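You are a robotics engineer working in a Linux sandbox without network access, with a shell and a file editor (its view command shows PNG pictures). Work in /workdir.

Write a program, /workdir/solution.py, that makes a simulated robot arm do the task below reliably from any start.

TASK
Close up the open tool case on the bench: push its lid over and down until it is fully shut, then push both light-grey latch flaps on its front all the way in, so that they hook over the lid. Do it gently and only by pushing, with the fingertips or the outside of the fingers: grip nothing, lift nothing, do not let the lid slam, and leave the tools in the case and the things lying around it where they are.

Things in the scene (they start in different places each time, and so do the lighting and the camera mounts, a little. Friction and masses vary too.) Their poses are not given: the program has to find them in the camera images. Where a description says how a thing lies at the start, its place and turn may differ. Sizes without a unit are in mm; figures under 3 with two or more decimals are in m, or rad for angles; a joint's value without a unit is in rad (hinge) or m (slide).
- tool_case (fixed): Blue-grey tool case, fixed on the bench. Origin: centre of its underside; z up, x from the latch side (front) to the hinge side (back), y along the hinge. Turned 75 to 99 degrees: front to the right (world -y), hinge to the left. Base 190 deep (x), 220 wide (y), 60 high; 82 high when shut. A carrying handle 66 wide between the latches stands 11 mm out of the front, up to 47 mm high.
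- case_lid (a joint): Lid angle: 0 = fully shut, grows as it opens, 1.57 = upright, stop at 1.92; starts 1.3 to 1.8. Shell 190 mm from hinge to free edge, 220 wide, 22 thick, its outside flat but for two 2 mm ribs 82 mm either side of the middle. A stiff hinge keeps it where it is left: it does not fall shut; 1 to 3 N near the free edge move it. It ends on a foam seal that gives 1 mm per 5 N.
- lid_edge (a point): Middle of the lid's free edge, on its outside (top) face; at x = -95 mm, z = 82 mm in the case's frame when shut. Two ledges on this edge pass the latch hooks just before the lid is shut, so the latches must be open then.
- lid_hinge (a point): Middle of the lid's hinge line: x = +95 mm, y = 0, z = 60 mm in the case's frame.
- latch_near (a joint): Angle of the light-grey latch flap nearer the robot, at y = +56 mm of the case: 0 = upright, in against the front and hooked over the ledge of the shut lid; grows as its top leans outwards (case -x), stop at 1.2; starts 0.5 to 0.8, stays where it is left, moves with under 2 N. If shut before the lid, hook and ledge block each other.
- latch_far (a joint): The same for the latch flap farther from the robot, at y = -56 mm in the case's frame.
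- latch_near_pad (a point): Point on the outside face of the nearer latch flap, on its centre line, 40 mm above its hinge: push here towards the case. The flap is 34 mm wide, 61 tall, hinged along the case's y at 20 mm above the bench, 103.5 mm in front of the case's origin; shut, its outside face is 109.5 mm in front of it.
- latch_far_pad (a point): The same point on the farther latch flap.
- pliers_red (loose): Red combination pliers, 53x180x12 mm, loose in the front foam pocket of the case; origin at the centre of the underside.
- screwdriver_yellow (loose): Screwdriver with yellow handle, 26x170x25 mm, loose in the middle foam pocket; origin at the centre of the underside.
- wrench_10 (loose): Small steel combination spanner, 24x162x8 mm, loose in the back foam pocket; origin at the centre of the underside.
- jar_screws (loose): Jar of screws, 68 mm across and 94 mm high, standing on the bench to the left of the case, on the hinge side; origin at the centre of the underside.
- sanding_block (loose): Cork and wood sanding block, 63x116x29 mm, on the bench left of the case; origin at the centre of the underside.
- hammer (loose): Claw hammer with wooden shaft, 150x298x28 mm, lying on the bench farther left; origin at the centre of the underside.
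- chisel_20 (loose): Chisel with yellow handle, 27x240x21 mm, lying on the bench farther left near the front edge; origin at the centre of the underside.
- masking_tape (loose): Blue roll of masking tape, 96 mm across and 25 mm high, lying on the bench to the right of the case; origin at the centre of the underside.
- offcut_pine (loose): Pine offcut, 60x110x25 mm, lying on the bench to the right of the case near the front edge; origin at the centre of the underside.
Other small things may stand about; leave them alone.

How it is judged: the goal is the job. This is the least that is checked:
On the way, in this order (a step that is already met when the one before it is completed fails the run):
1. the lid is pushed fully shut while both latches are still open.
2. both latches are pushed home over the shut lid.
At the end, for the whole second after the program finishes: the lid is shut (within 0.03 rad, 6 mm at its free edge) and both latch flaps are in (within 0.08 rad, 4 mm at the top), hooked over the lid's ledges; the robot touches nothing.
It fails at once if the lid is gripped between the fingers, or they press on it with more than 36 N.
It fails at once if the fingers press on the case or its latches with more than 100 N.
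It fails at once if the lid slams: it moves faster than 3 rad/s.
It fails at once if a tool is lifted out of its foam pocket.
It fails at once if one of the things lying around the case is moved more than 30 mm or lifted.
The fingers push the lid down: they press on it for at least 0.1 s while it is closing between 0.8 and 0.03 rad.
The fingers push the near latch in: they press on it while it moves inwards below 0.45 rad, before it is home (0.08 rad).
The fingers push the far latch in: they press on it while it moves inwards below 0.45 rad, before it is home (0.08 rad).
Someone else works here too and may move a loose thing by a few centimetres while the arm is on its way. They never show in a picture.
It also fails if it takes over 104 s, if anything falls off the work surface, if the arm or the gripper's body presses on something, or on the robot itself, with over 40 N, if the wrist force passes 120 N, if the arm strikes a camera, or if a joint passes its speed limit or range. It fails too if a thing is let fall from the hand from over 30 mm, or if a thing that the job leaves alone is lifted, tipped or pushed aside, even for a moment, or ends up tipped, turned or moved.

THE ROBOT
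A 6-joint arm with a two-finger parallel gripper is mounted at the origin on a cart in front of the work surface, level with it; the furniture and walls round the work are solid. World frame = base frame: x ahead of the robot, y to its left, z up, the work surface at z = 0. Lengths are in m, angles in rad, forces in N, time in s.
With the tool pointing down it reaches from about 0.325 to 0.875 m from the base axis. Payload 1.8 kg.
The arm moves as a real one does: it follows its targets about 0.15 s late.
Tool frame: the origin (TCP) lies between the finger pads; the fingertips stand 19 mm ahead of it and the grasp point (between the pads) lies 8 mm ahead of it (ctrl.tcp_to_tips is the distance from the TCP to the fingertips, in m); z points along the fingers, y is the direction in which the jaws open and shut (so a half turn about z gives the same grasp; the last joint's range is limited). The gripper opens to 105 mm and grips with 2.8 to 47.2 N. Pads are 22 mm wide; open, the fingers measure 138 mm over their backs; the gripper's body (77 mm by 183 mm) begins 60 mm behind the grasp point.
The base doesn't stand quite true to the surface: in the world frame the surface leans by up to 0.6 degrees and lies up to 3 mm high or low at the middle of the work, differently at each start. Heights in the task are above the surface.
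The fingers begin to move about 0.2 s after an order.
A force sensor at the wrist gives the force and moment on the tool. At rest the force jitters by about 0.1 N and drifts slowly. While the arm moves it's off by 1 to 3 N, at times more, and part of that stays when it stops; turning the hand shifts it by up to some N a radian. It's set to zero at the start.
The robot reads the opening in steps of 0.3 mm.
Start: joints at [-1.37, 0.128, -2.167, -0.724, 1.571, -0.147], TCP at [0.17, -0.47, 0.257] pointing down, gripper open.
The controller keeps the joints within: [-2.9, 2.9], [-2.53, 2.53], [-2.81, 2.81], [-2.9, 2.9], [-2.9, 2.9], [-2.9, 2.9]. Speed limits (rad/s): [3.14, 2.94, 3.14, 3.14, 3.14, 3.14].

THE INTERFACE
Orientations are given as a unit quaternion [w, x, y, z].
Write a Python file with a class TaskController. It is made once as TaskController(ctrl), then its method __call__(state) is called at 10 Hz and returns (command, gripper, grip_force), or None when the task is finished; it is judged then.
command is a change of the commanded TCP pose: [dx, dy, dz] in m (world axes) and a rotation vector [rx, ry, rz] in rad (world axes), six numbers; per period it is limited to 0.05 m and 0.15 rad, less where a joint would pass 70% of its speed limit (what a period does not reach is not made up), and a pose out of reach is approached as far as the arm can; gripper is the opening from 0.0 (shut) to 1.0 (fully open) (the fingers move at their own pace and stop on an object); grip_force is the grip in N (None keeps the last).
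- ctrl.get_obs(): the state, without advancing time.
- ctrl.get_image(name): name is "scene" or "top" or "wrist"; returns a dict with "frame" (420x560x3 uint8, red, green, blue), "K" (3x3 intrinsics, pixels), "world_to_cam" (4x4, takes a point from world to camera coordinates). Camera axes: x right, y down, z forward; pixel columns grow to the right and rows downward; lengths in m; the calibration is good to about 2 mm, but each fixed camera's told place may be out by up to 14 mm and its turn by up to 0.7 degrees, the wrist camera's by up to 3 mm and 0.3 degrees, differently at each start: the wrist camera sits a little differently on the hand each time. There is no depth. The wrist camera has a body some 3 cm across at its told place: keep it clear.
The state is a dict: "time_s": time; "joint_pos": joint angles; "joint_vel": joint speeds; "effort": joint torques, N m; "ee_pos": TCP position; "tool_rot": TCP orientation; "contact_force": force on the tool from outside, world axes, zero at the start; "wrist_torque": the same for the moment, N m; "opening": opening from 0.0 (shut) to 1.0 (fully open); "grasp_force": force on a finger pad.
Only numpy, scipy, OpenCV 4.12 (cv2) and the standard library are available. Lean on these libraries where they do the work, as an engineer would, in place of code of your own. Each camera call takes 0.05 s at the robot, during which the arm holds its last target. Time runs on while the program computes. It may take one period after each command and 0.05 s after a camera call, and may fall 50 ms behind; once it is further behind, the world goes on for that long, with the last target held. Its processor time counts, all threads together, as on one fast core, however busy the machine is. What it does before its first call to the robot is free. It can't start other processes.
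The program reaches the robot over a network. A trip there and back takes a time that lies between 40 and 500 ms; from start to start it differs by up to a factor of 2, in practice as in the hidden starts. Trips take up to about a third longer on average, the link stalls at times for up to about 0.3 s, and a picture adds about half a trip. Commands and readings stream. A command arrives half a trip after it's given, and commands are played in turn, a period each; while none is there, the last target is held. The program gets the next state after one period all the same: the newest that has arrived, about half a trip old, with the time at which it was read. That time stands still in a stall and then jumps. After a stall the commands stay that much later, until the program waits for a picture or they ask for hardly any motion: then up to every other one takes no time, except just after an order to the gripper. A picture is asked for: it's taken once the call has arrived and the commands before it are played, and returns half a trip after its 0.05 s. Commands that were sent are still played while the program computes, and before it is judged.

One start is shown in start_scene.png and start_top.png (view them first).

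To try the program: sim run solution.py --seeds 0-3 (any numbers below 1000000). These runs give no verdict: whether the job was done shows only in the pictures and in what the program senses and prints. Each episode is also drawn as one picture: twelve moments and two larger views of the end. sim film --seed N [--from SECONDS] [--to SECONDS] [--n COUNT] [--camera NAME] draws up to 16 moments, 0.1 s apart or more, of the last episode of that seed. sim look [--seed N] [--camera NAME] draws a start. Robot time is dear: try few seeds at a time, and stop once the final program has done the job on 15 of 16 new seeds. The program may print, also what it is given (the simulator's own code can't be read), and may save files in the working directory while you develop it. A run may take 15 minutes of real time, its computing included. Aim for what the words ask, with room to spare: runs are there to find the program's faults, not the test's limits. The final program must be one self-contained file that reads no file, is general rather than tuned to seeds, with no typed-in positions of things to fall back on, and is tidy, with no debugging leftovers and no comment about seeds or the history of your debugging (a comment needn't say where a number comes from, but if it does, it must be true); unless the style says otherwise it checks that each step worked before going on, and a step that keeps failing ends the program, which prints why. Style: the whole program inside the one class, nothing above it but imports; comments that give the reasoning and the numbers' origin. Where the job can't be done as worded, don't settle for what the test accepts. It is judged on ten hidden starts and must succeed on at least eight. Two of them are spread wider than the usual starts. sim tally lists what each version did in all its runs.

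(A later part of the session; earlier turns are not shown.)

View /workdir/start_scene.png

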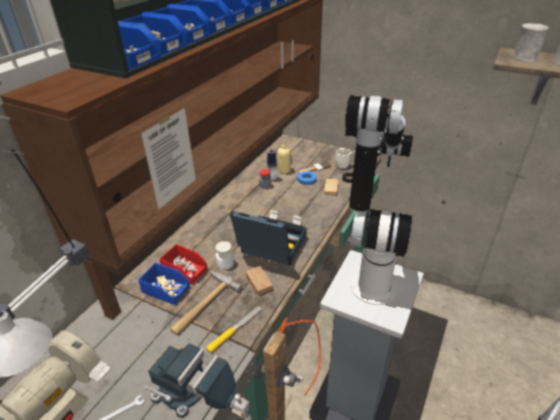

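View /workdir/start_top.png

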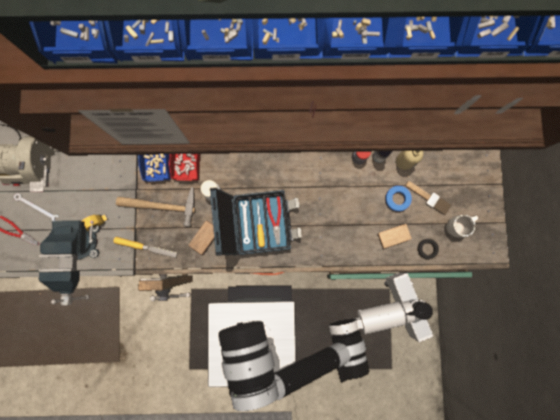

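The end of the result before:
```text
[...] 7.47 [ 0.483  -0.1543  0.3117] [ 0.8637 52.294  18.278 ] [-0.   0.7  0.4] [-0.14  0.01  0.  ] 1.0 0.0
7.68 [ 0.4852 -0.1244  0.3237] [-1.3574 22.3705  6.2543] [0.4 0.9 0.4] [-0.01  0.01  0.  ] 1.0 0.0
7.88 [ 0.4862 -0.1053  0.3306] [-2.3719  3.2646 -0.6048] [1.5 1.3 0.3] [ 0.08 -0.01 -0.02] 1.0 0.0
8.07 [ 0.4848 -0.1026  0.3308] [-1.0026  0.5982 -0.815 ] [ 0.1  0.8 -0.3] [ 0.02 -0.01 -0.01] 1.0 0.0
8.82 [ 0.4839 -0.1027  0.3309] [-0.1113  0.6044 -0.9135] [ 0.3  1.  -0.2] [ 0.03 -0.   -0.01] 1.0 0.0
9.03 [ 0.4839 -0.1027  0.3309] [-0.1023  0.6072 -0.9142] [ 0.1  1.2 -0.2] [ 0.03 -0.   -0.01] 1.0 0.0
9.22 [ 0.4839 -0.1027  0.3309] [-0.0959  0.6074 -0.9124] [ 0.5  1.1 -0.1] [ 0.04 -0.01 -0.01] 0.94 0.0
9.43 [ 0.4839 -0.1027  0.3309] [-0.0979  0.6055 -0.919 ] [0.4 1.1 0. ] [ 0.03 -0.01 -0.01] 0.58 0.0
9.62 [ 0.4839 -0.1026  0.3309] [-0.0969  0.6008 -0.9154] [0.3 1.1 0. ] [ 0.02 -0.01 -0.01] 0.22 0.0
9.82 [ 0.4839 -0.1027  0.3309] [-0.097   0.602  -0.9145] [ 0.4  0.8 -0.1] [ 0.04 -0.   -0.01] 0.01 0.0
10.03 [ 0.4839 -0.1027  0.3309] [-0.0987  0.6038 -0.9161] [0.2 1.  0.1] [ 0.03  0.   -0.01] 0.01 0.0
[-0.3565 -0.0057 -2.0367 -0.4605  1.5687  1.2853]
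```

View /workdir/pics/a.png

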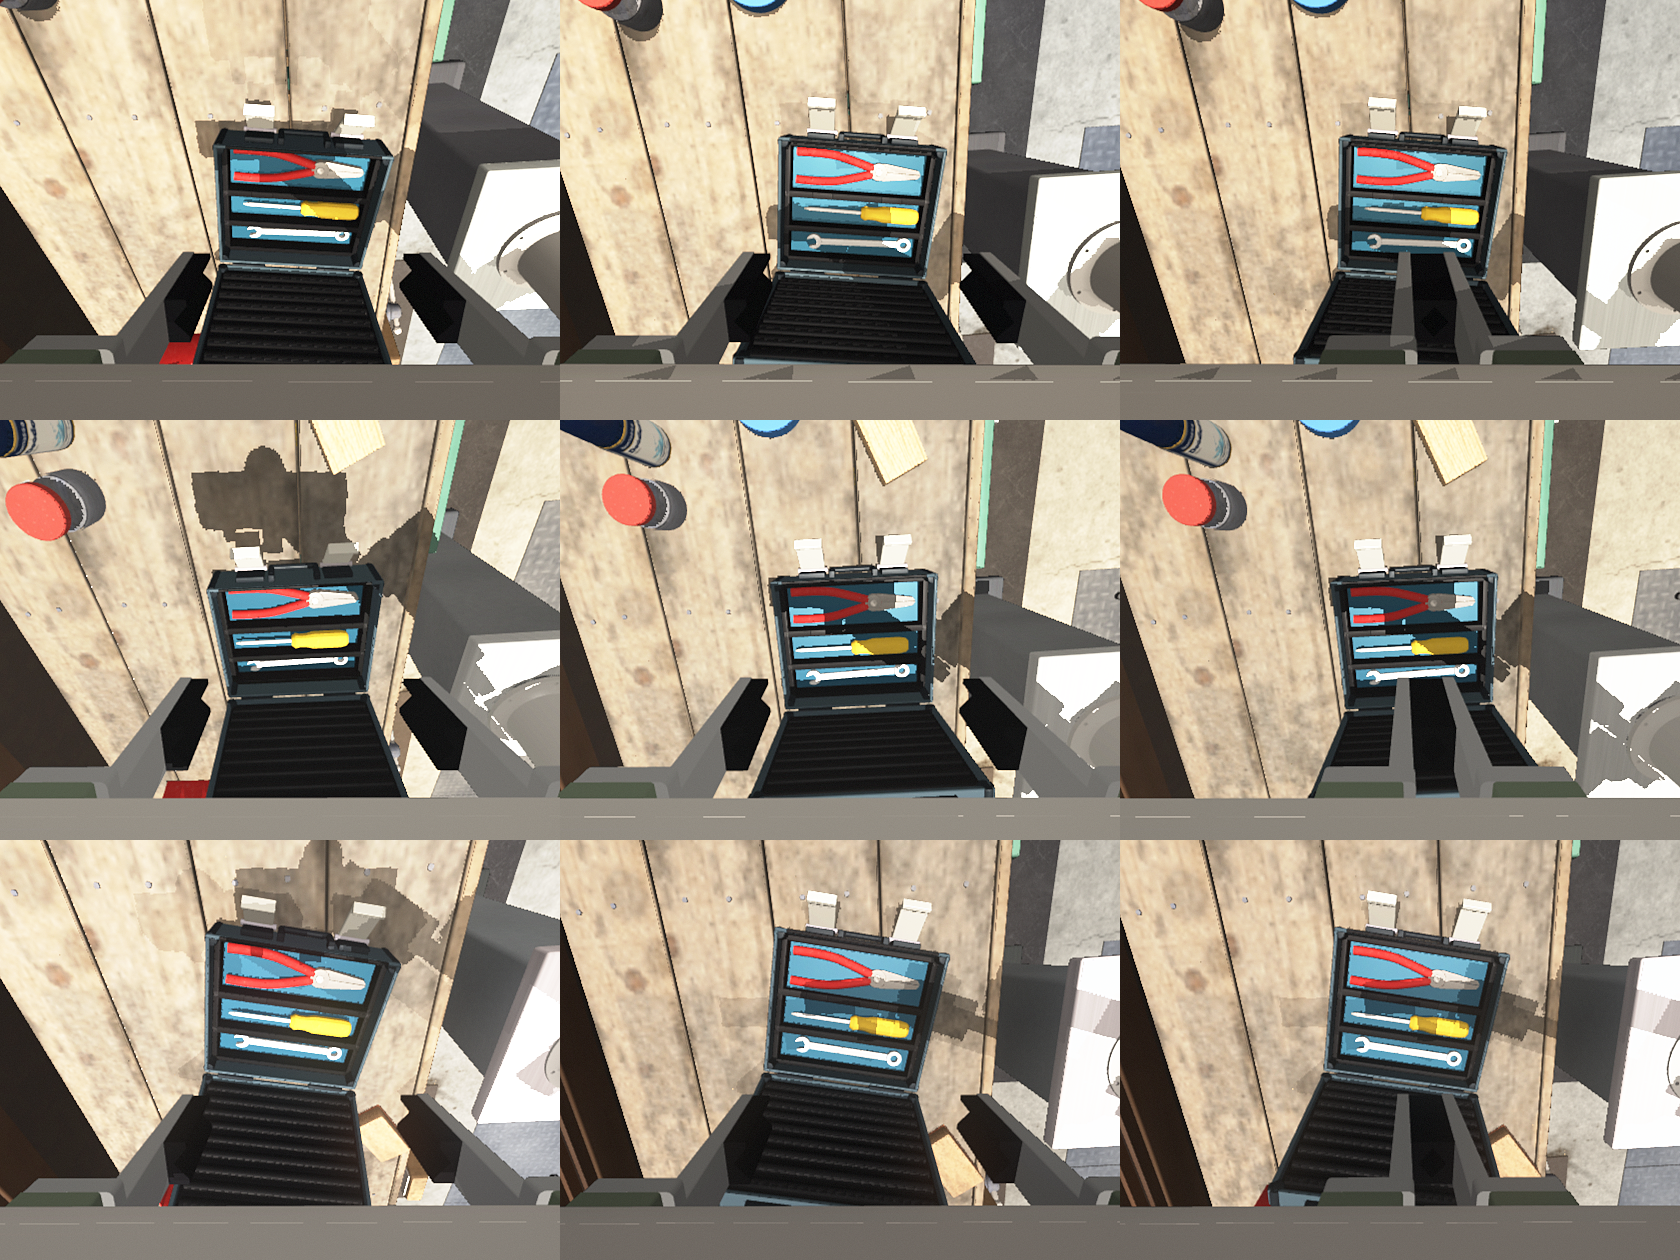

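```bash
cd /workdir; python3 - <<'E'
import pickle,cv2,numpy as np
rows=[]
for i in range(3):
    log,ims=pickle.load(open(f'data/p1_{i}.pkl','rb'))
    W=[im['frame'][...,::-1] for n,im,o in ims if n=='wrist'][:2]
    y=[80,100,40][i]
    rows.append(cv2.hconcat([cv2.resize((255*(w[y:y+110,190:410]/255)**.6).astype(np.uint8),None,fx=4.5,fy=4.5,interpolation=cv2.INTER_CUBIC) for w in W]))
cv2.imwrite('pics/a.png',cv2.vconcat(rows))
E
```

View /workdir/pics/a.png

View /workdir/pics/film_9_3.png

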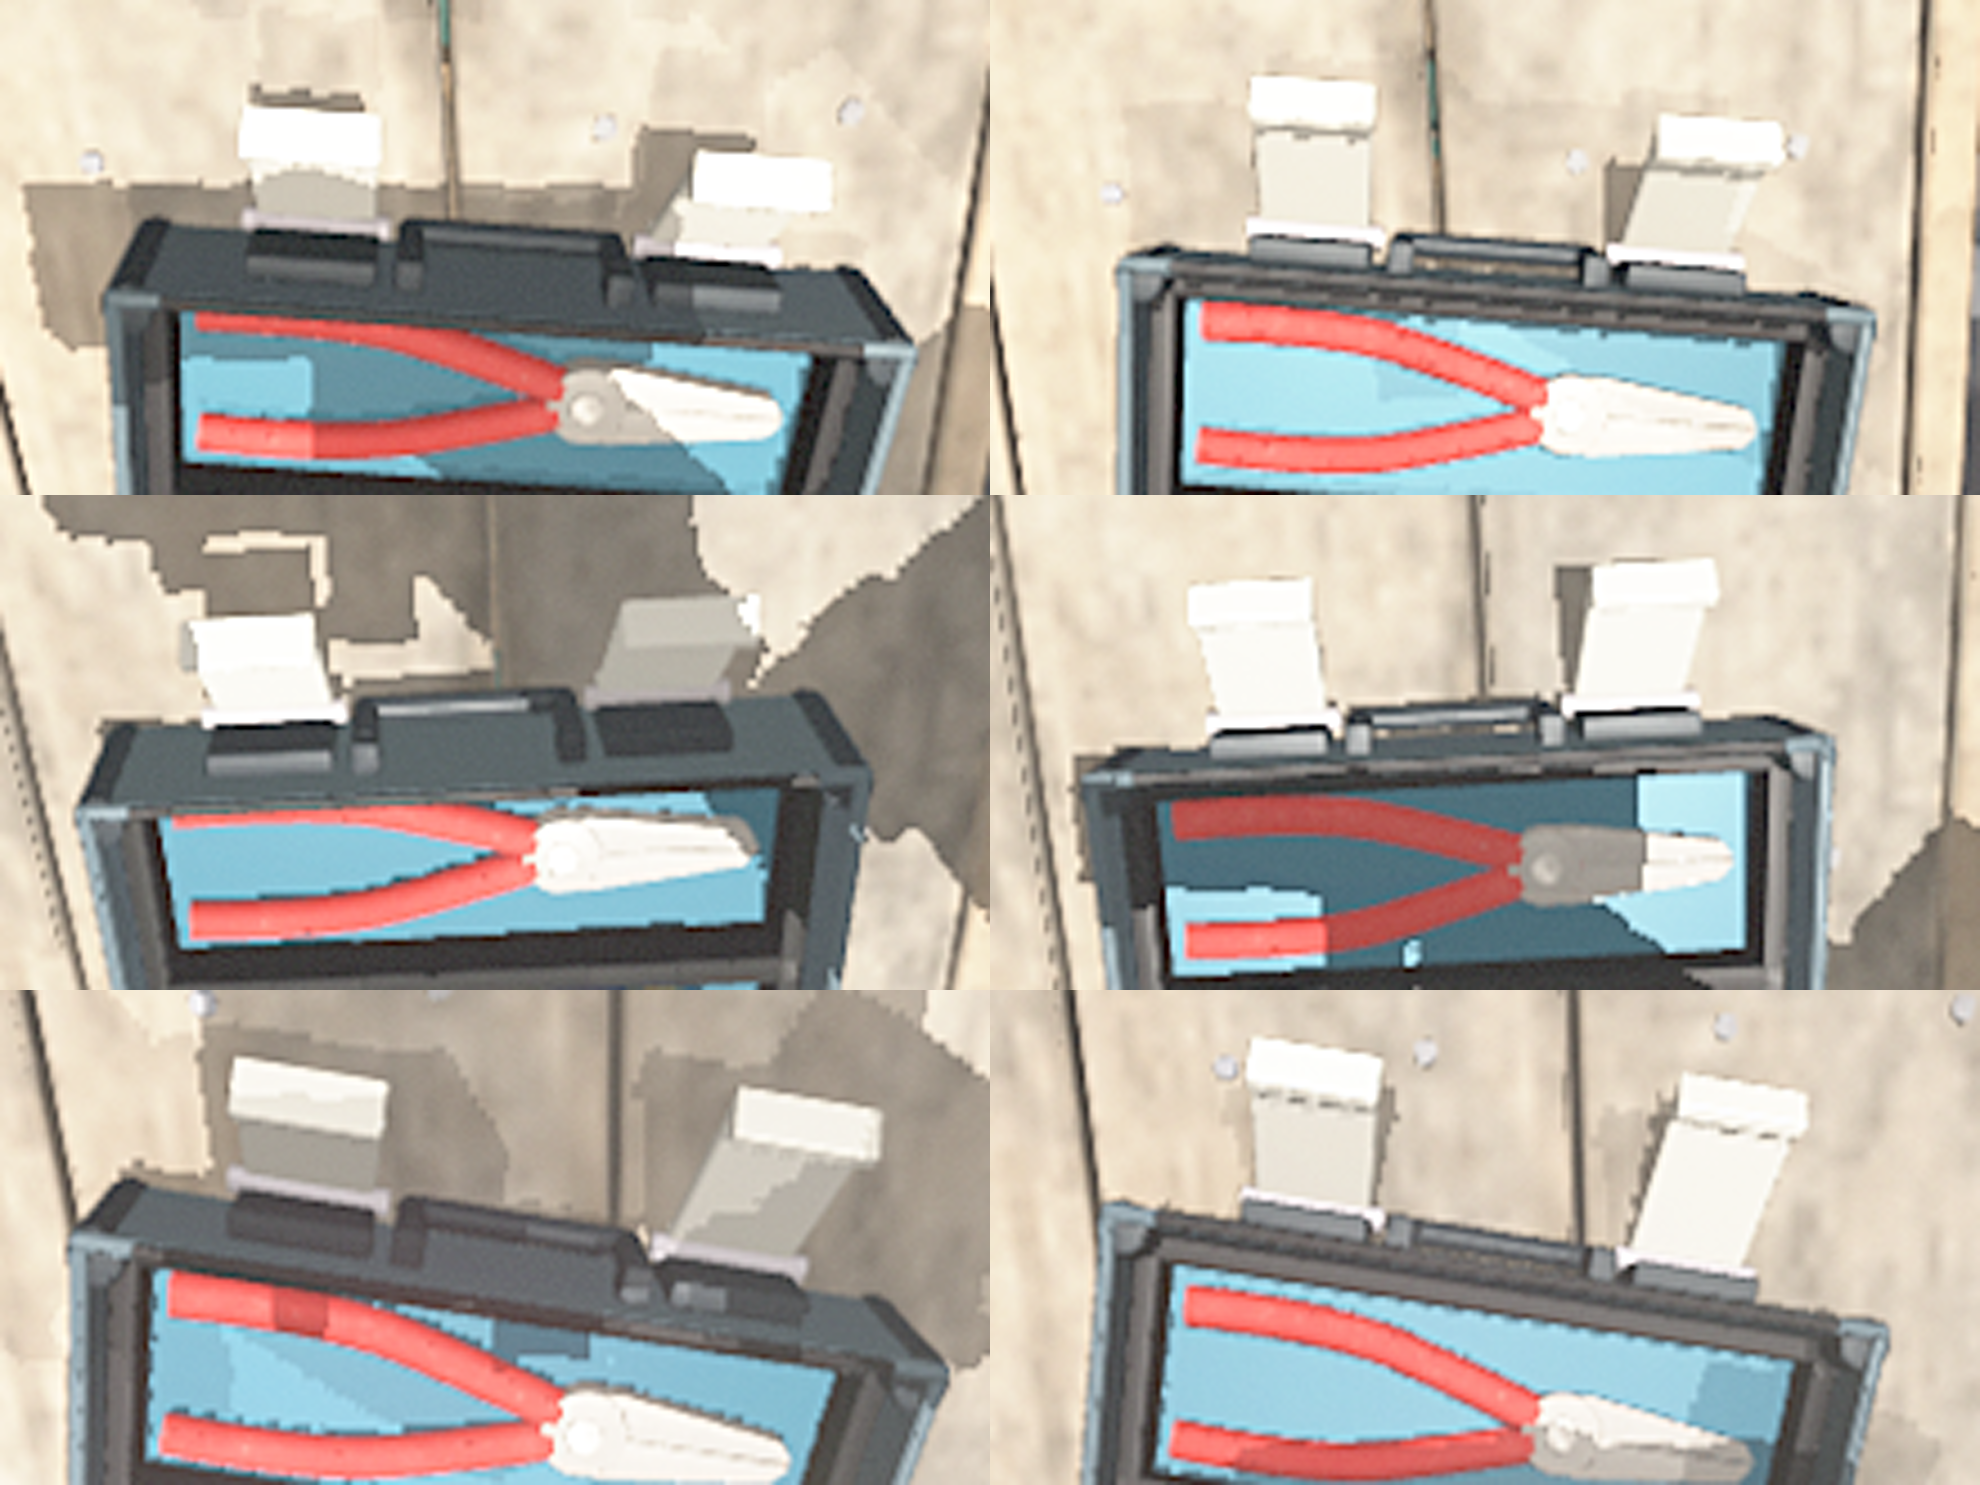

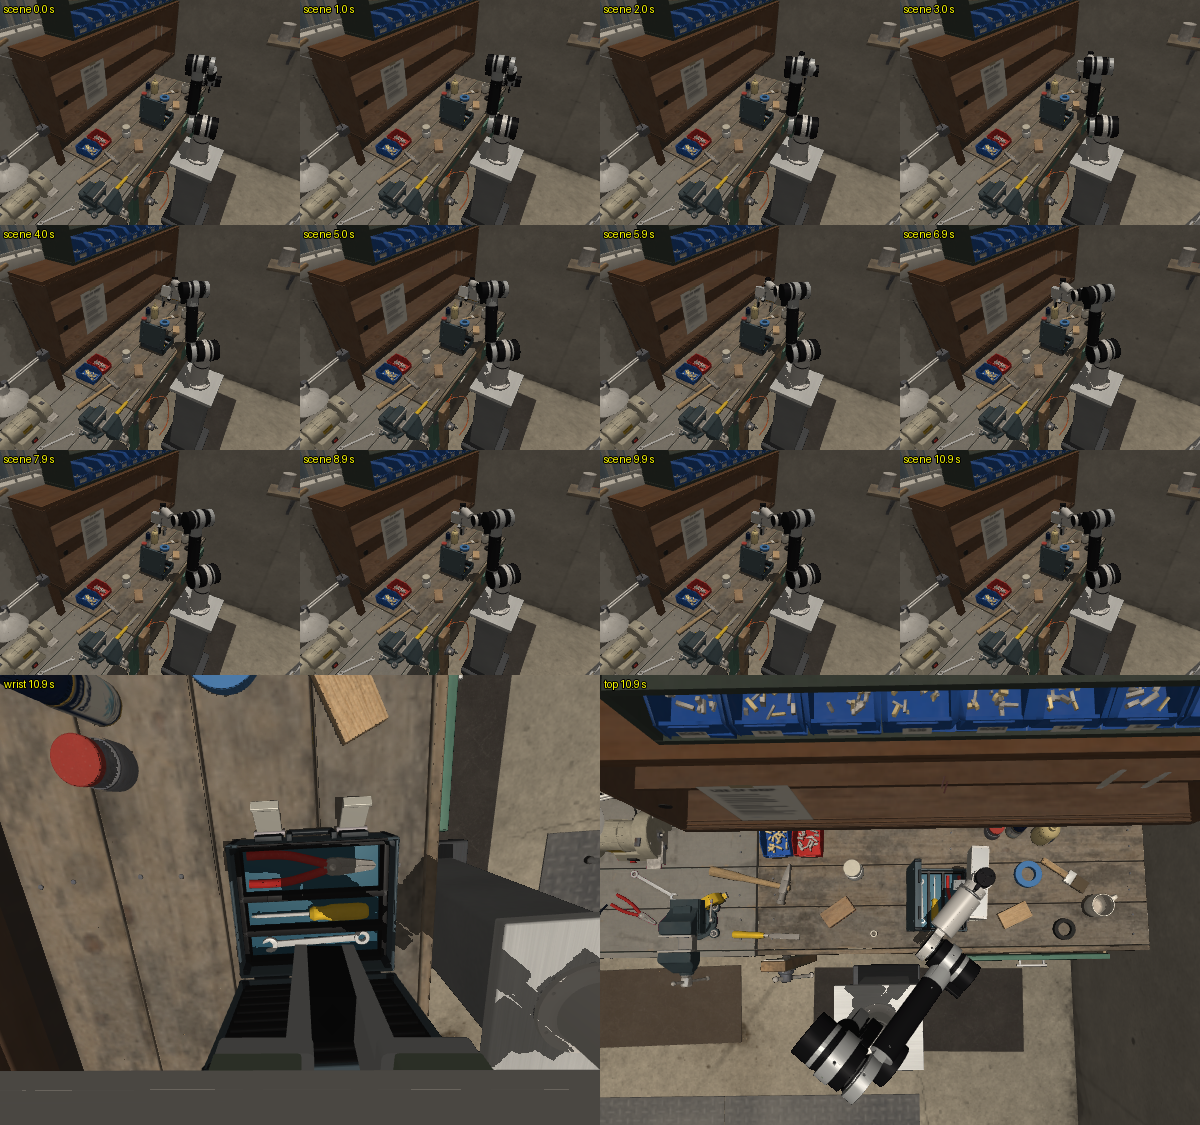

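```bash
cd /workdir; cat > solution.py <<'E'
import itertools

import cv2
import numpy as np
from scipy import ndimage, optimize
from scipy.spatial.transform import Rotation


class TaskController:
    """Shuts the tool case and its two latches by pushing with a downward-pointing hand."""

    class StepFailed(Exception):
        """A step did not work; the message says why."""

    # The case, in its own frame (m, rad), from the task description.
    HALF_DEPTH, HALF_WIDTH, BASE_HEIGHT = 0.095, 0.110, 0.060
    LID_LENGTH, LID_THICKNESS = 0.190, 0.022
    SHUT_HEIGHT = BASE_HEIGHT + LID_THICKNESS
    HINGE = np.array([HALF_DEPTH, 0.0, BASE_HEIGHT])
    LATCHES = {"near": 0.056, "far": -0.056}
    LATCH_FACE = -0.1095

    FINGER_HALF_WIDTH = 0.011
    FINGER_THICKNESS = 0.0165
    MAX_OPENING = 0.105
    GRIP_FORCE = 8.0
    PERIOD = 0.1

    def __init__(self, ctrl):
        self.ctrl = ctrl
        self.job = self._job()
        self.state = None
        self.fresh = True
        self.position = self.rotation = None
        self.gripper = 1.0
        self.case = None
        self.surface = 0.0

    def __call__(self, state):
        if self.state is None:
            self.position, self.rotation = self._tool_pose(state)
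        else:
            self.fresh = state["time_s"] > self.state["time_s"]
        self.state = state
        command = next(self.job, None)
        return None if command is None else (command, self.gripper, self.GRIP_FORCE)

    # ------------------------------------------------------------------ the job

    def _job(self):
        try:
            self._find_case()
            yield from self._move(self.position + [0.0, 0.0, 0.05], self.rotation)
            yield from self._look()
            yield from self._shut_lid()
            yield from self._look()
            yield from self._push_latches()
            yield from self._look()
        except self.StepFailed as reason:
            print(f"Stopped: {reason}")

    def _look(self):
        self.gripper = 1.0
        yield from self._move(*self._hand([-0.07, self._lane(-0.07), 0.29], pitch=0.15))
        yield from self._settle()
        picture = self.ctrl.get_image("wrist")
        self.case, quality = self._fit(picture, self.case, (8, 4, 2, 1.5), self._hand_boxes())
        print("look", self.case, quality)

    def _lane(self, x):
        middle = self._to_world([x, 0.0, 0.0])[0]
        return float(np.clip(middle - 0.44, -0.05, 0.06))

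    def _shut_lid(self):
        self.gripper = 0.0
        lane = self._lane(0.2)

        def tip(angle):
            on_face = self._lid_points([[-0.165, lane, self.LID_THICKNESS]], angle)[0]
            return on_face + [self.FINGER_HALF_WIDTH, 0.0, 0.0]

        first, last = 2.05, 0.06
        yield from self._move(*self._hand([tip(first)[0], lane, 0.29]))
        yield from self._move(*self._hand(tip(first)), speed=0.08)
        yield from self._follow(lambda u: self._hand(tip(first + u * (last - first))), 6.5)
        yield from self._settle()
        touch = yield from self._press(np.array([0.0, 0.0, -1.0]), 10.0, 0.02)
        print("lid", touch)
        self.case[3] = 0.0
        yield from self._move(self.position + [0.0, 0.0, 0.04], self.rotation)

    def _push_latches(self):
        self.gripper = (2 * self.LATCHES["near"] - self.FINGER_THICKNESS) / self.MAX_OPENING
        home = self.LATCH_FACE - self.FINGER_HALF_WIDTH
        yield from self._move(*self._hand([home - 0.065, 0.0, 0.12]))
        yield from self._move(*self._hand([home - 0.065, 0.0, 0.042]), speed=0.08)
        yield from self._move(*self._hand([home - 0.03, 0.0, 0.046]), speed=0.04)
        inwards = self._case_rotation().apply([1.0, 0.0, 0.0])
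        for name, y in self.LATCHES.items():
            turn = -np.sign(y) * 0.07
            yield from self._move(*self._hand([home - 0.012, 0.0, 0.055], turn=turn), speed=0.03)
            yield from self._settle()
            touch = yield from self._press(inwards, 8.0, 0.018)
            print(name, touch, home - 0.056 * 0.07)
            yield from self._move(self.position - 0.008 * inwards, self.rotation, speed=0.03)
        yield from self._move(*self._hand([home - 0.03, 0.0, 0.06]), speed=0.05)
        yield from self._move(*self._hand([home - 0.03, 0.0, 0.12]))

    # ------------------------------------------------------------------ motion

    @staticmethod
    def _tool_pose(state):
        return np.array(state["ee_pos"]), Rotation.from_quat(state["tool_rot"], scalar_first=True)

    def _hand(self, tip, pitch=0.0, turn=0.0):
        rotation = self._case_rotation() * Rotation.from_euler("ZY", [turn, np.pi - pitch])
        return self._to_world(tip) - rotation.apply([0.0, 0.0, self.ctrl.tcp_to_tips]), rotation

    def _step(self, position, rotation):
        command = np.r_[position - self.position, (rotation * self.rotation.inv()).as_rotvec()]
        self.position, self.rotation = position, rotation
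        return command

    def _follow(self, path, duration):
        steps = int(np.ceil(duration / self.PERIOD))
        for u in np.arange(1, steps + 1) / steps:
            yield self._step(*path(u * u * (3 - 2 * u)))

    def _move(self, position, rotation, speed=0.2):
        start, start_rotation = self.position, self.rotation
        shift, turn = position - start, (rotation * start_rotation.inv()).as_rotvec()
        duration = 1.5 * max(np.linalg.norm(shift) / speed, np.linalg.norm(turn) / 0.6, 0.4)
        yield from self._follow(
            lambda u: (start + u * shift, Rotation.from_rotvec(u * turn) * start_rotation), duration)

    def _settle(self):
        calm = 0
        for _ in range(30):
            yield np.zeros(6)
            near = np.linalg.norm(self.state["ee_pos"] - self.position) < 0.004
            still = np.abs(self.state["joint_vel"]).max() < 0.01
            calm = calm + self.fresh if near and still else 0
            if calm >= 2:
                return
        raise self.StepFailed("the arm did not come to rest at its target")

    def _press(self, direction, force, travel):
        zero = np.array(self.state["contact_force"])
        start = self.position
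        while (zero - self.state["contact_force"]) @ direction < force:
            if (self.position - start) @ direction > travel:
                return None
            yield self._step(self.position + self.fresh * 0.0002 * direction, self.rotation)
        position, rotation = self._tool_pose(self.state)
        for _ in range(6):
            yield np.zeros(6)
        return self._to_case(position + rotation.apply([0.0, 0.0, self.ctrl.tcp_to_tips]))

    # ------------------------------------------------------------------ geometry

    def _case_rotation(self, case=None):
        return Rotation.from_rotvec([0.0, 0.0, (self.case if case is None else case)[2]])

    def _to_world(self, points, case=None):
        case = self.case if case is None else case
        return self._case_rotation(case).apply(points) + [case[0], case[1], self.surface]

    def _to_case(self, points):
        return self._case_rotation().inv().apply(points - self._to_world(np.zeros(3)))

    def _lid_points(self, points, angle):
        return Rotation.from_rotvec([0.0, angle, 0.0]).apply(points) + self.HINGE

    @staticmethod
    def _box(low, high):
        return np.array(list(itertools.product(*zip(low, high))))

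    def _hand_boxes(self):
        position, rotation = self._tool_pose(self.state)
        boxes = [self._box((-0.04, -0.095, -0.055), (0.04, 0.095, -0.04)),
                 self._box((-0.014, 0.048, -0.05), (0.014, 0.075, 0.021)),
                 self._box((-0.014, -0.075, -0.05), (0.014, -0.048, 0.021))]
        return [rotation.apply(box) + position for box in boxes]

    # ------------------------------------------------------------------ vision

    @staticmethod
    def _project(picture, points):
        camera = picture["K"] @ picture["world_to_cam"][:3]
        pixels = points @ camera[:, :3].T + camera[:, 3]
        return pixels[:, :2] / pixels[:, 2:]

    @staticmethod
    def _sample(image, pixels):
        return ndimage.map_coordinates(image, pixels.T[::-1], order=1, mode="nearest")

    def _region(self, picture, points):
        mask = np.zeros(picture["frame"].shape[:2], np.uint8)
        corners = np.round(self._project(picture, points)).astype(np.int32)
        return cv2.fillConvexPoly(mask, cv2.convexHull(corners), 1)

    def _case_likeness(self, picture, bench):
        frame = cv2.GaussianBlur(picture["frame"].astype(np.float32), (0, 0), 0.6)
        brightness = frame.sum(axis=2)
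        warmth = (frame[..., 0] - frame[..., 2]) / (brightness + 30.0)
        wood = np.percentile(warmth[bench > 0], 70)
        wood_brightness = np.percentile(brightness[bench > 0], 70)
        cool = np.clip((wood - 0.035 - warmth) / 0.04, 0.0, 1.0)
        pale = (brightness > 0.8 * wood_brightness) & (warmth > -0.02)
        return np.where(pale, 0.0, cool).astype(np.float32)

    def _find_case(self):
        picture = self.ctrl.get_image("top")
        corners = self._box((0.27, -0.6, 0.0), (0.66, 0.5, 0.0))
        bench = self._region(picture, corners)
        x, y = np.meshgrid(np.arange(0.3, 0.65, 0.01), np.arange(-0.55, 0.45, 0.01))
        spots = np.c_[x.ravel(), y.ravel(), np.full(x.size, self.BASE_HEIGHT)]
        fill = cv2.GaussianBlur(self._case_likeness(picture, bench) * bench, (0, 0), 18)
        x, y, _ = spots[np.argmax(self._sample(fill, self._project(picture, spots)))]
        fits = [self._fit(picture, [x, y, np.radians(87), lid], (6, 3, 1.5)) for lid in (1.35, 1.75)]
        self.case, quality = max(fits, key=lambda fit: fit[1])
        print("top", self.case, quality)

    def _outline(self, picture, case, occluders, margin):
        shells = [self._box((-self.HALF_DEPTH, -self.HALF_WIDTH, 0.0),
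                            (self.HALF_DEPTH, self.HALF_WIDTH, self.BASE_HEIGHT)),
                  self._box((-self.LID_LENGTH, -self.HALF_WIDTH, 0.0),
                            (0.0, self.HALF_WIDTH, self.LID_THICKNESS))]
        placed = [shells[0], self._lid_points(shells[1], case[3])]
        hidden = sum((self._region(picture, box) for box in occluders),
                     np.zeros(picture["frame"].shape[:2], np.uint8))
        hidden = cv2.dilate(hidden, np.ones((2 * margin + 1,) * 2, np.uint8))
        parts, normals = [], []
        for own, (shell, corners) in enumerate(zip(shells, placed)):
            covered = hidden + self._region(picture, self._to_world(placed[1 - own], case))
            pixels = self._project(picture, self._to_world(corners, case))
            hull = cv2.convexHull(pixels.astype(np.float32), returnPoints=False).ravel()
            points = [np.empty((0, 3))]
            for a, b in zip(hull, np.roll(hull, -1)):
                along = pixels[b] - pixels[a]
                length = np.linalg.norm(along)
                normal = np.array([along[1], -along[0]]) / length
                u = (np.arange(1.0, length, 2.0) / length)[:, None]
                on_case = corners[a] + u * (corners[b] - corners[a])
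                outside = self._project(picture, self._to_world(on_case, case)) + 2.0 * normal
                fittings = (on_case[:, 0] < -0.09) & (np.abs(on_case[:, 1]) < 0.078)
                keep = (self._sample(covered, outside) == 0) & ~fittings
                points.append((shell[a] + u * (shell[b] - shell[a]))[keep])
                normals.append(np.tile(normal, (keep.sum(), 1)))
            parts.append(np.vstack(points))
        return parts[0], parts[1], np.vstack(normals)

    def _fit(self, picture, case, scales, occluders=()):
        case = np.array(case)
        around = self._to_world(self._box((-0.25, -0.25, 0.0), (0.15, 0.16, 0.0)), case)
        likeness = self._case_likeness(picture, self._region(picture, around))
        for scale in scales:
            smooth = cv2.GaussianBlur(likeness, (0, 0), 0.7 * scale)
            base, lid, normals = self._outline(picture, case, occluders, int(scale) + 3)

            def cost(guess):
                points = np.vstack([base, self._lid_points(lid, guess[3])])
                pixels = self._project(picture, self._to_world(points, guess))
                return np.mean(self._sample(smooth, pixels + scale * normals)
                               - self._sample(smooth, pixels - scale * normals))

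            simplex = case + scale * np.vstack([np.zeros(4), np.diag([0.002, 0.002, 0.012, 0.02])])
            result = optimize.minimize(cost, case, method="Nelder-Mead", options={
                "initial_simplex": simplex, "xatol": 1e-3, "fatol": 2e-4, "maxfev": 250})
            case = result.x
        return case, -result.fun
E
cat > dev/off.py <<'E'
import sys,pickle,numpy as np,cv2,time
sys.path.insert(0,'/workdir')
from solution import TaskController
np.set_printoptions(precision=4,suppress=True)
class C:
    tcp_to_tips=.019
    def get_image(s,n): return s.d[n]
def draw(t,im,occ=(),f=2):
    v=cv2.resize(im['frame'][...,::-1],None,fx=f,fy=f,interpolation=cv2.INTER_CUBIC)
    b,l,n=t._outline(im,t.case,occ,4)
    for p in t._project(im,t._to_world(np.vstack([b,t._lid_points(l,t.case[3])]))): cv2.circle(v,tuple(int(x) for x in np.round(p*f+(f-1)/2)),1,(0,255,0),-1)
    for o in occ: cv2.polylines(v,[cv2.convexHull((t._project(im,o)*f).astype(np.int32))],True,(255,0,255))
    return v
if __name__=='__main__':
    out=[]
    for i in range(6):
        c=C();c.d=pickle.load(open(f'data/p0_{i}.pkl','rb'));t=TaskController(c);t0=time.time();t._find_case();print(time.time()-t0)
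        out.append(draw(t,c.d['top'],f=4)[520:1100,880:1560])
    cv2.imwrite('pics/a.png',cv2.vconcat([cv2.hconcat(out[:3]),cv2.hconcat(out[3:])]))
    out=[]
    for i in range(3):
        log,ims=pickle.load(open(f'data/p1_{i}.pkl','rb'))
        c=C();c.d={'top':ims[0][1]};t=TaskController(c);t._find_case();c0=t.case
        for n,im,o in ims[2:4]:
            t.state=o;t0=time.time();t.case,q=t._fit(im,c0,(8,4,2,1.5),t._hand_boxes());print('  ',t.case,q,time.time()-t0)
            out.append(draw(t,im,t._hand_boxes())[80:800,260:940])
    cv2.imwrite('pics/b.png',cv2.vconcat([cv2.hconcat(out[::2]),cv2.hconcat(out[1::2])]))
E
python3 dev/off.py
```

View /workdir/pics/a.png

View /workdir/pics/b.png

```text
top [ 0.4424 -0.1396  1.3758  1.3136] 0.7495144009590149
0.348461389541626
top [ 0.4481 -0.2384  1.5571  1.4732] 0.7407016158103943
0.3680403232574463
top [ 0.4706 -0.275   1.3784  1.7285] 0.6879152655601501
0.3945639133453369
top [ 0.4646 -0.293   1.3187  1.7035] 0.7500617504119873
0.3595716953277588
top [ 0.43   -0.1403  1.4249  1.4829] 0.6584237217903137
0.3921220302581787
top [ 0.4729 -0.1015  1.3457  1.7466] 0.7091258764266968
0.4162561893463135
top [ 0.43   -0.1403  1.4249  1.4829] 0.6584237217903137
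   [ 0.4306 -0.1411  1.424   1.7255] 0.5459520816802979 0.1743934154510498
   [ 0.4307 -0.1424  1.432   1.7067] 0.5823720097541809 0.18069124221801758
top [ 0.4481 -0.2384  1.5571  1.4732] 0.7407016158103943
   [ 0.4478 -0.2206  1.5493  1.6508] 0.627911388874054 0.20316267013549805
   [ 0.4477 -0.2213  1.5497  1.6218] 0.676724910736084 0.1955265998840332
top [ 0.4729 -0.1015  1.3457  1.7466] 0.7091258764266968
   [ 0.4837 -0.1082  1.3503  1.9966] 0.7112675309181213 0.331622838973999
   [ 0.4833 -0.1104  1.3527  1.8622] 0.7277482748031616 0.2402188777923584
```

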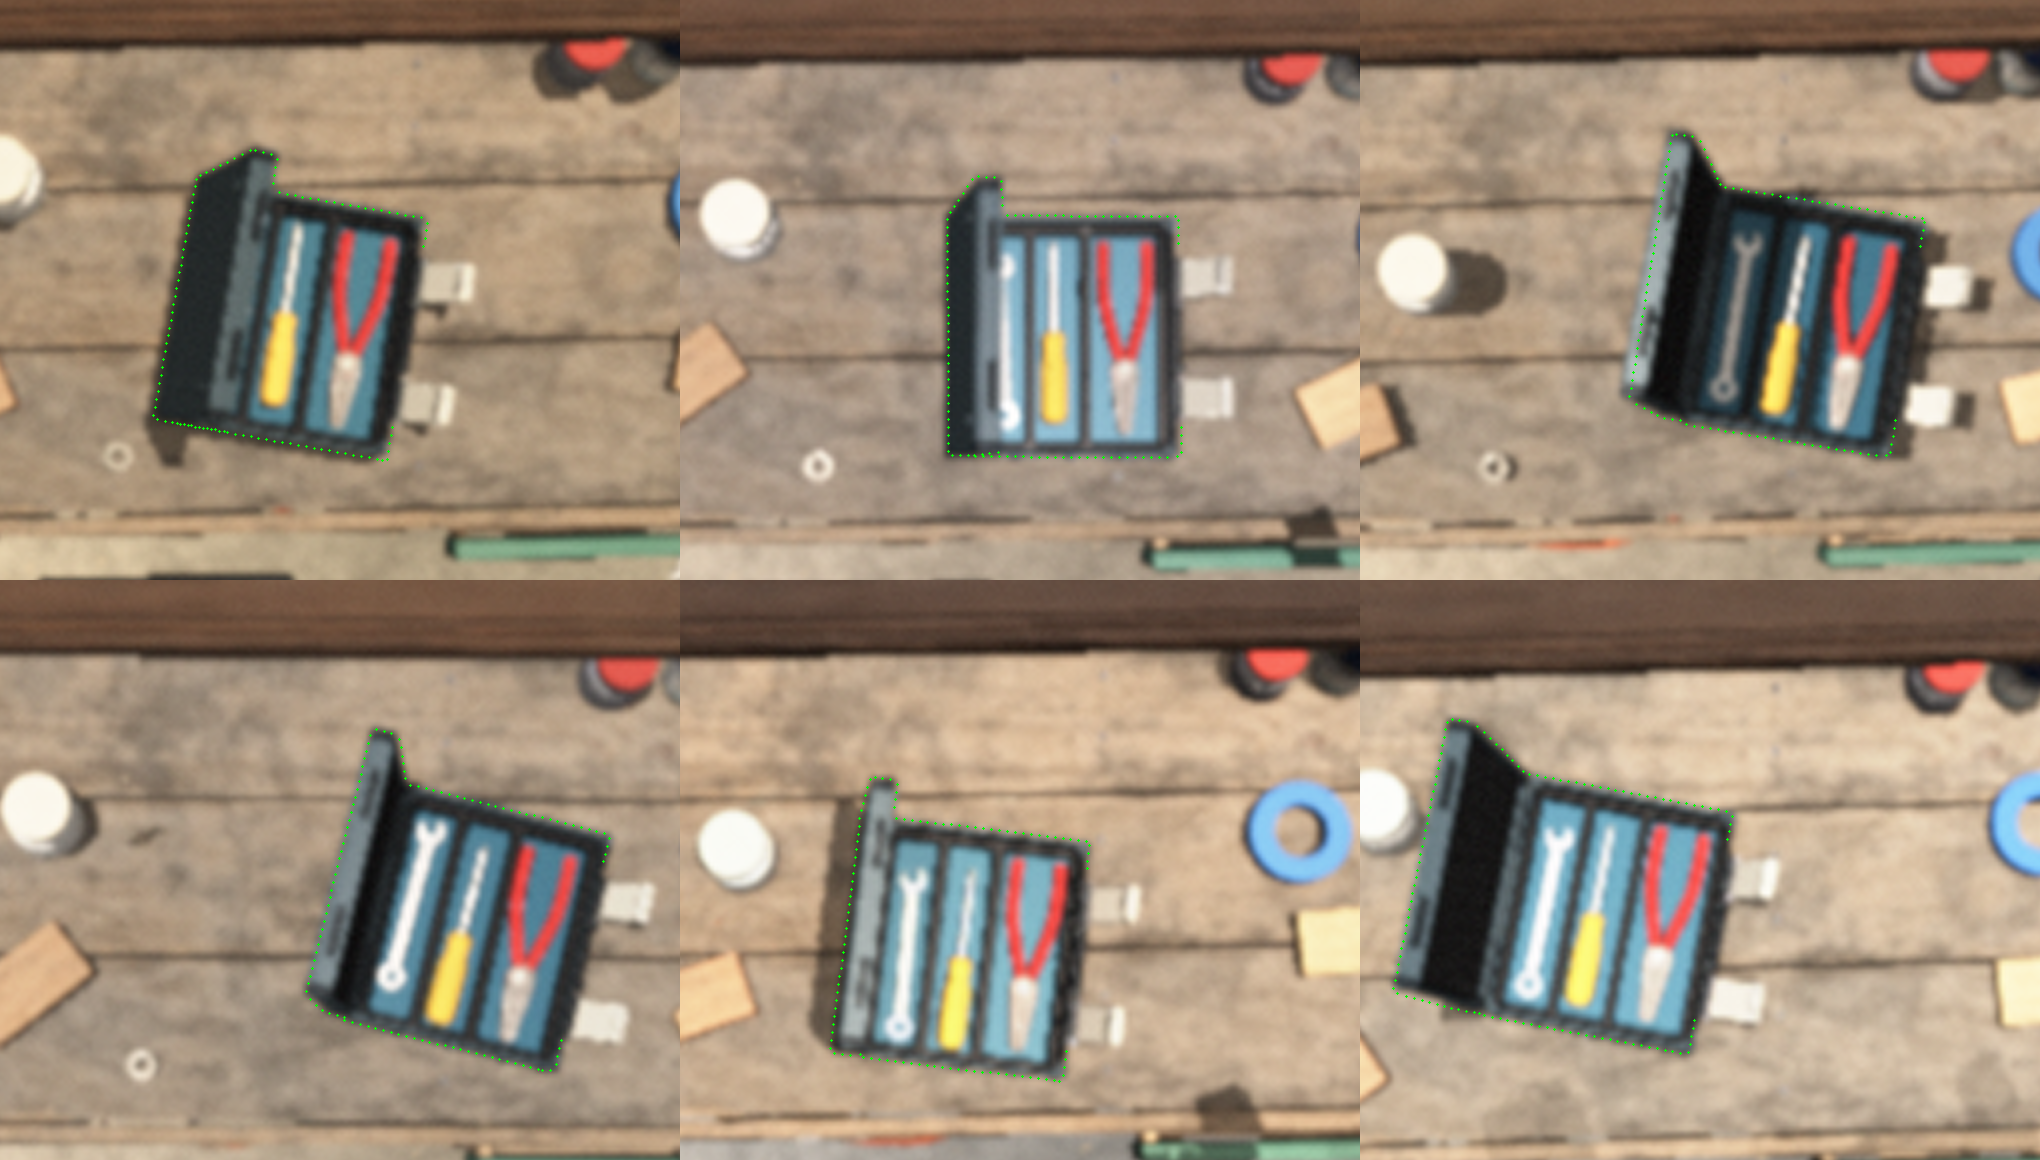

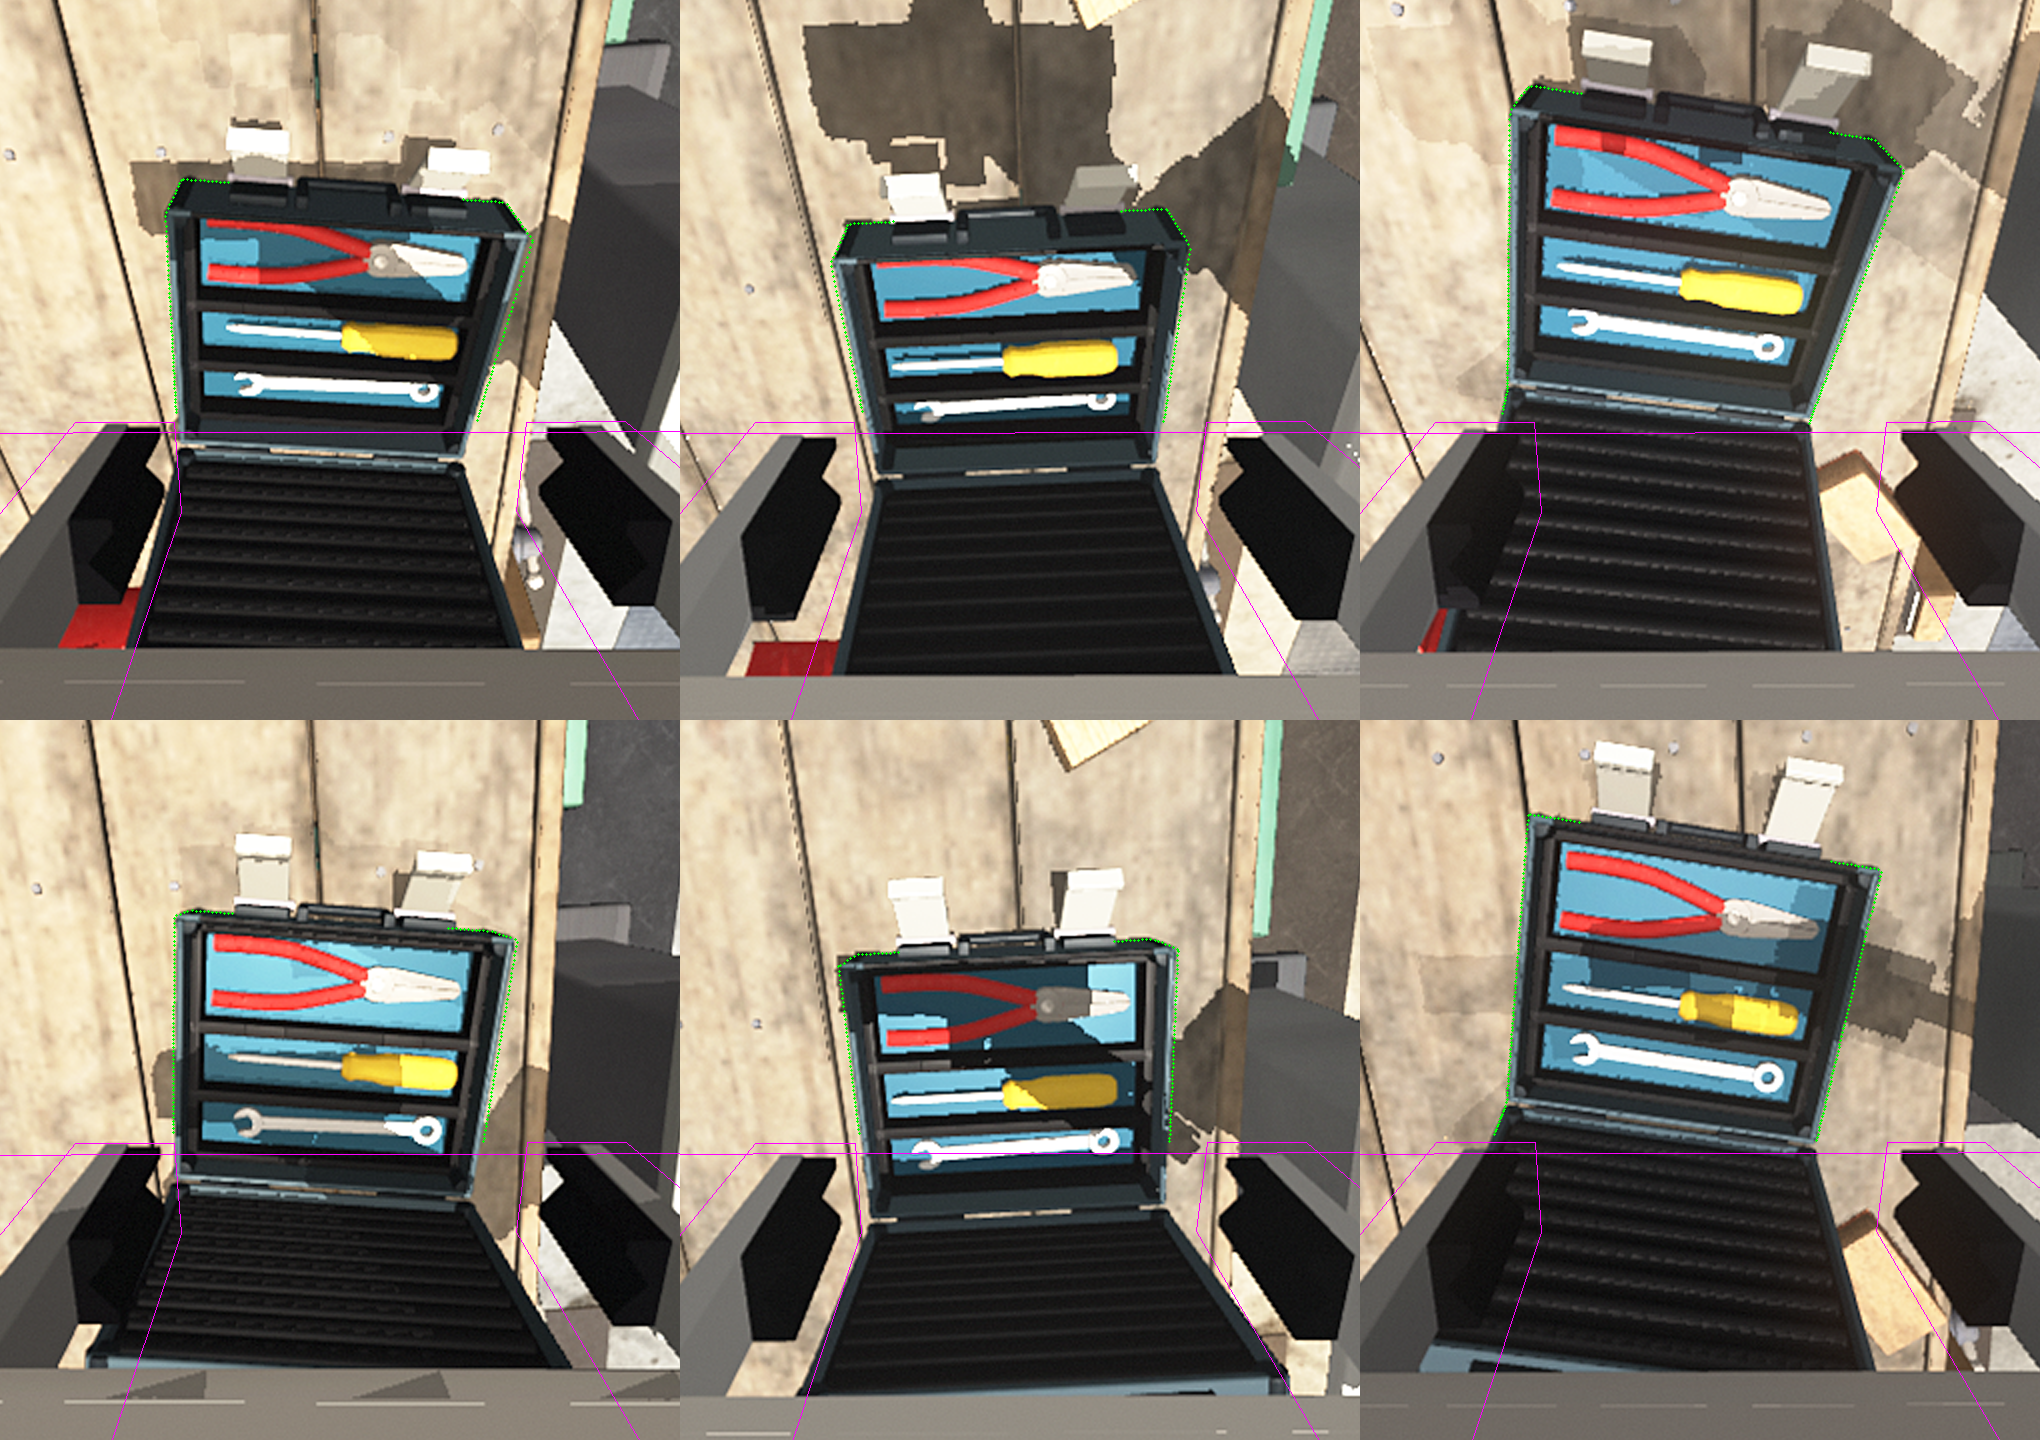

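```bash
cd /workdir; python3 - <<'E'
s=open('solution.py').read()
s=s.replace("self._box((-0.04, -0.095, -0.055), (0.04, 0.095, -0.04))","self._box((-0.04, -0.095, -0.055), (0.012, 0.095, -0.05))")
s=s.replace("def _fit(self, picture, case, scales, occluders=()):\n        case = np.array(case)","def _fit(self, picture, case, scales, occluders=(), free=3):\n        case = np.array(case)")
s=s.replace("(6, 3, 1.5)) for","(6, 3, 1.5), free=4) for")
s=s.replace("""            def cost(guess):
""","""            def cost(values):
                guess = np.r_[values, case[free:]]
""")
s=s.replace("""cost, case, method="Nelder-Mead", options={
                "initial_simplex": simplex,""","""cost, case[:free], method="Nelder-Mead", options={
                "initial_simplex": simplex[:free + 1, :free],""")
s=s.replace("case = result.x","case[:free] = result.x")
open('solution.py','w').write(s)
E
cat > dev/wrap.py <<'E'

import pickle as _pk, os as _os
_Base = TaskController
class _Ctrl:
    def __init__(s, c, o): s.c=c; s.o=o; s.tcp_to_tips=c.tcp_to_tips
    def get_obs(s): return s.c.get_obs()
    def get_image(s, n):
        im=s.c.get_image(n); s.o._ims.append((n,im,s.o.state,None if s.o.case is None else s.o.case.copy(),s.o.surface)); return im
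class TaskController(_Base):
    def __init__(s, ctrl):
        s._ims=[]; s._log=[]
        super().__init__(_Ctrl(ctrl,s))
    def __call__(s, st):
        r=super().__call__(st)
        s._log.append((st,s.position.copy(),None if s.case is None else s.case.copy(),s.surface))
        if r is None:
            name='TAG_%d'%round(-1e4*s.case[1]) if s.case is not None else 'TAG_none'
            _pk.dump((s._log,s._ims),open(f'/workdir/data/{name}.pkl','wb')); print('log',name)
        return r
E
cat > dev/go.sh <<'E'
#!/bin/bash
cd /workdir; (cat ${3:-solution.py}; sed "s/TAG/$1/g" dev/wrap.py) > dev/logged.py; sim run dev/logged.py --seeds $2
E
chmod +x dev/go.sh; python3 dev/off.py | tail -9; dev/go.sh a 0,3
```

```text
top [ 0.43   -0.1403  1.4249  1.4829] 0.6584237217903137
   [ 0.4313 -0.1411  1.4172  1.4829] 0.5973937511444092 0.11605620384216309
   [ 0.4316 -0.1423  1.4221  1.4829] 0.6220946311950684 0.1407158374786377
top [ 0.4481 -0.2384  1.5571  1.4732] 0.7407016158103943
   [ 0.4477 -0.2207  1.5514  1.4732] 0.6349993944168091 0.12025737762451172
   [ 0.448  -0.2213  1.547   1.4732] 0.6815495491027832 0.12854409217834473
top [ 0.4729 -0.1015  1.3457  1.7466] 0.7091258764266968
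   [ 0.484  -0.1077  1.3416  1.7466] 0.6588048338890076 0.13056087493896484
   [ 0.484  -0.1081  1.3413  1.7466] 0.6376489400863647 0.12776708602905273
seed 0: ran (49.97 s)
  peaks (forces smoothed over 0.04 s; joint_speed as a share of its limit): {'wrist_N': 17.28, 'joint_speed': 0.27}
  printed:
    top [ 0.46459431 -0.29303502  1.31872627  1.70354178] 0.7500617504119873
    look [ 0.45940916 -0.29181854  1.31954936  1.70354178] 0.7771070599555969
    lid [-0.05809583  0.05970154  0.08198506]
    look [ 0.45895797 -0.29316319  1.32467587  0.        ] 0.7598803639411926
    near [-0.12622723 -0.00016801  0.05609899] -0.12442
    far [-1.26240941e-01 -1.10585689e-04  5.62046322e-02] -0.12442
    look [ 0.45889219 -0.29337699  1.3252893   0.        ] 0.7516710758209229
    log a_2934
seed 3: ran (56.49 s, 0.05 s of it while the program computed)
  peaks (forces smoothed over 0.04 s; joint_speed as a share of its limit): {'wrist_N': 17.94, 'joint_speed': 0.27}
  printed:
    top [ 0.44808439 -0.23840875  1.557131    1.47315871] 0.7407016158103943
    look [ 0.44758324 -0.22129656  1.55080559  1.47315871] 0.6484314799308777
    lid [-0.05818219  0.01135164  0.07764406]
    look [ 0.44833367 -0.22388151  1.54743691  0.        ] 0.5304293632507324
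    near [-1.22450352e-01 -2.52370672e-05  5.61256614e-02] -0.12442
    far [-1.22144505e-01  9.27743444e-05  5.60529308e-02] -0.12442
    look [ 0.44813656 -0.22450173  1.54531427  0.        ] 0.5330723524093628
    log a_2245
seed 0 drawn, picture: /workdir/pics/film_11_0.png
seed 3 drawn, picture: /workdir/pics/film_11_3.png
2 run
```

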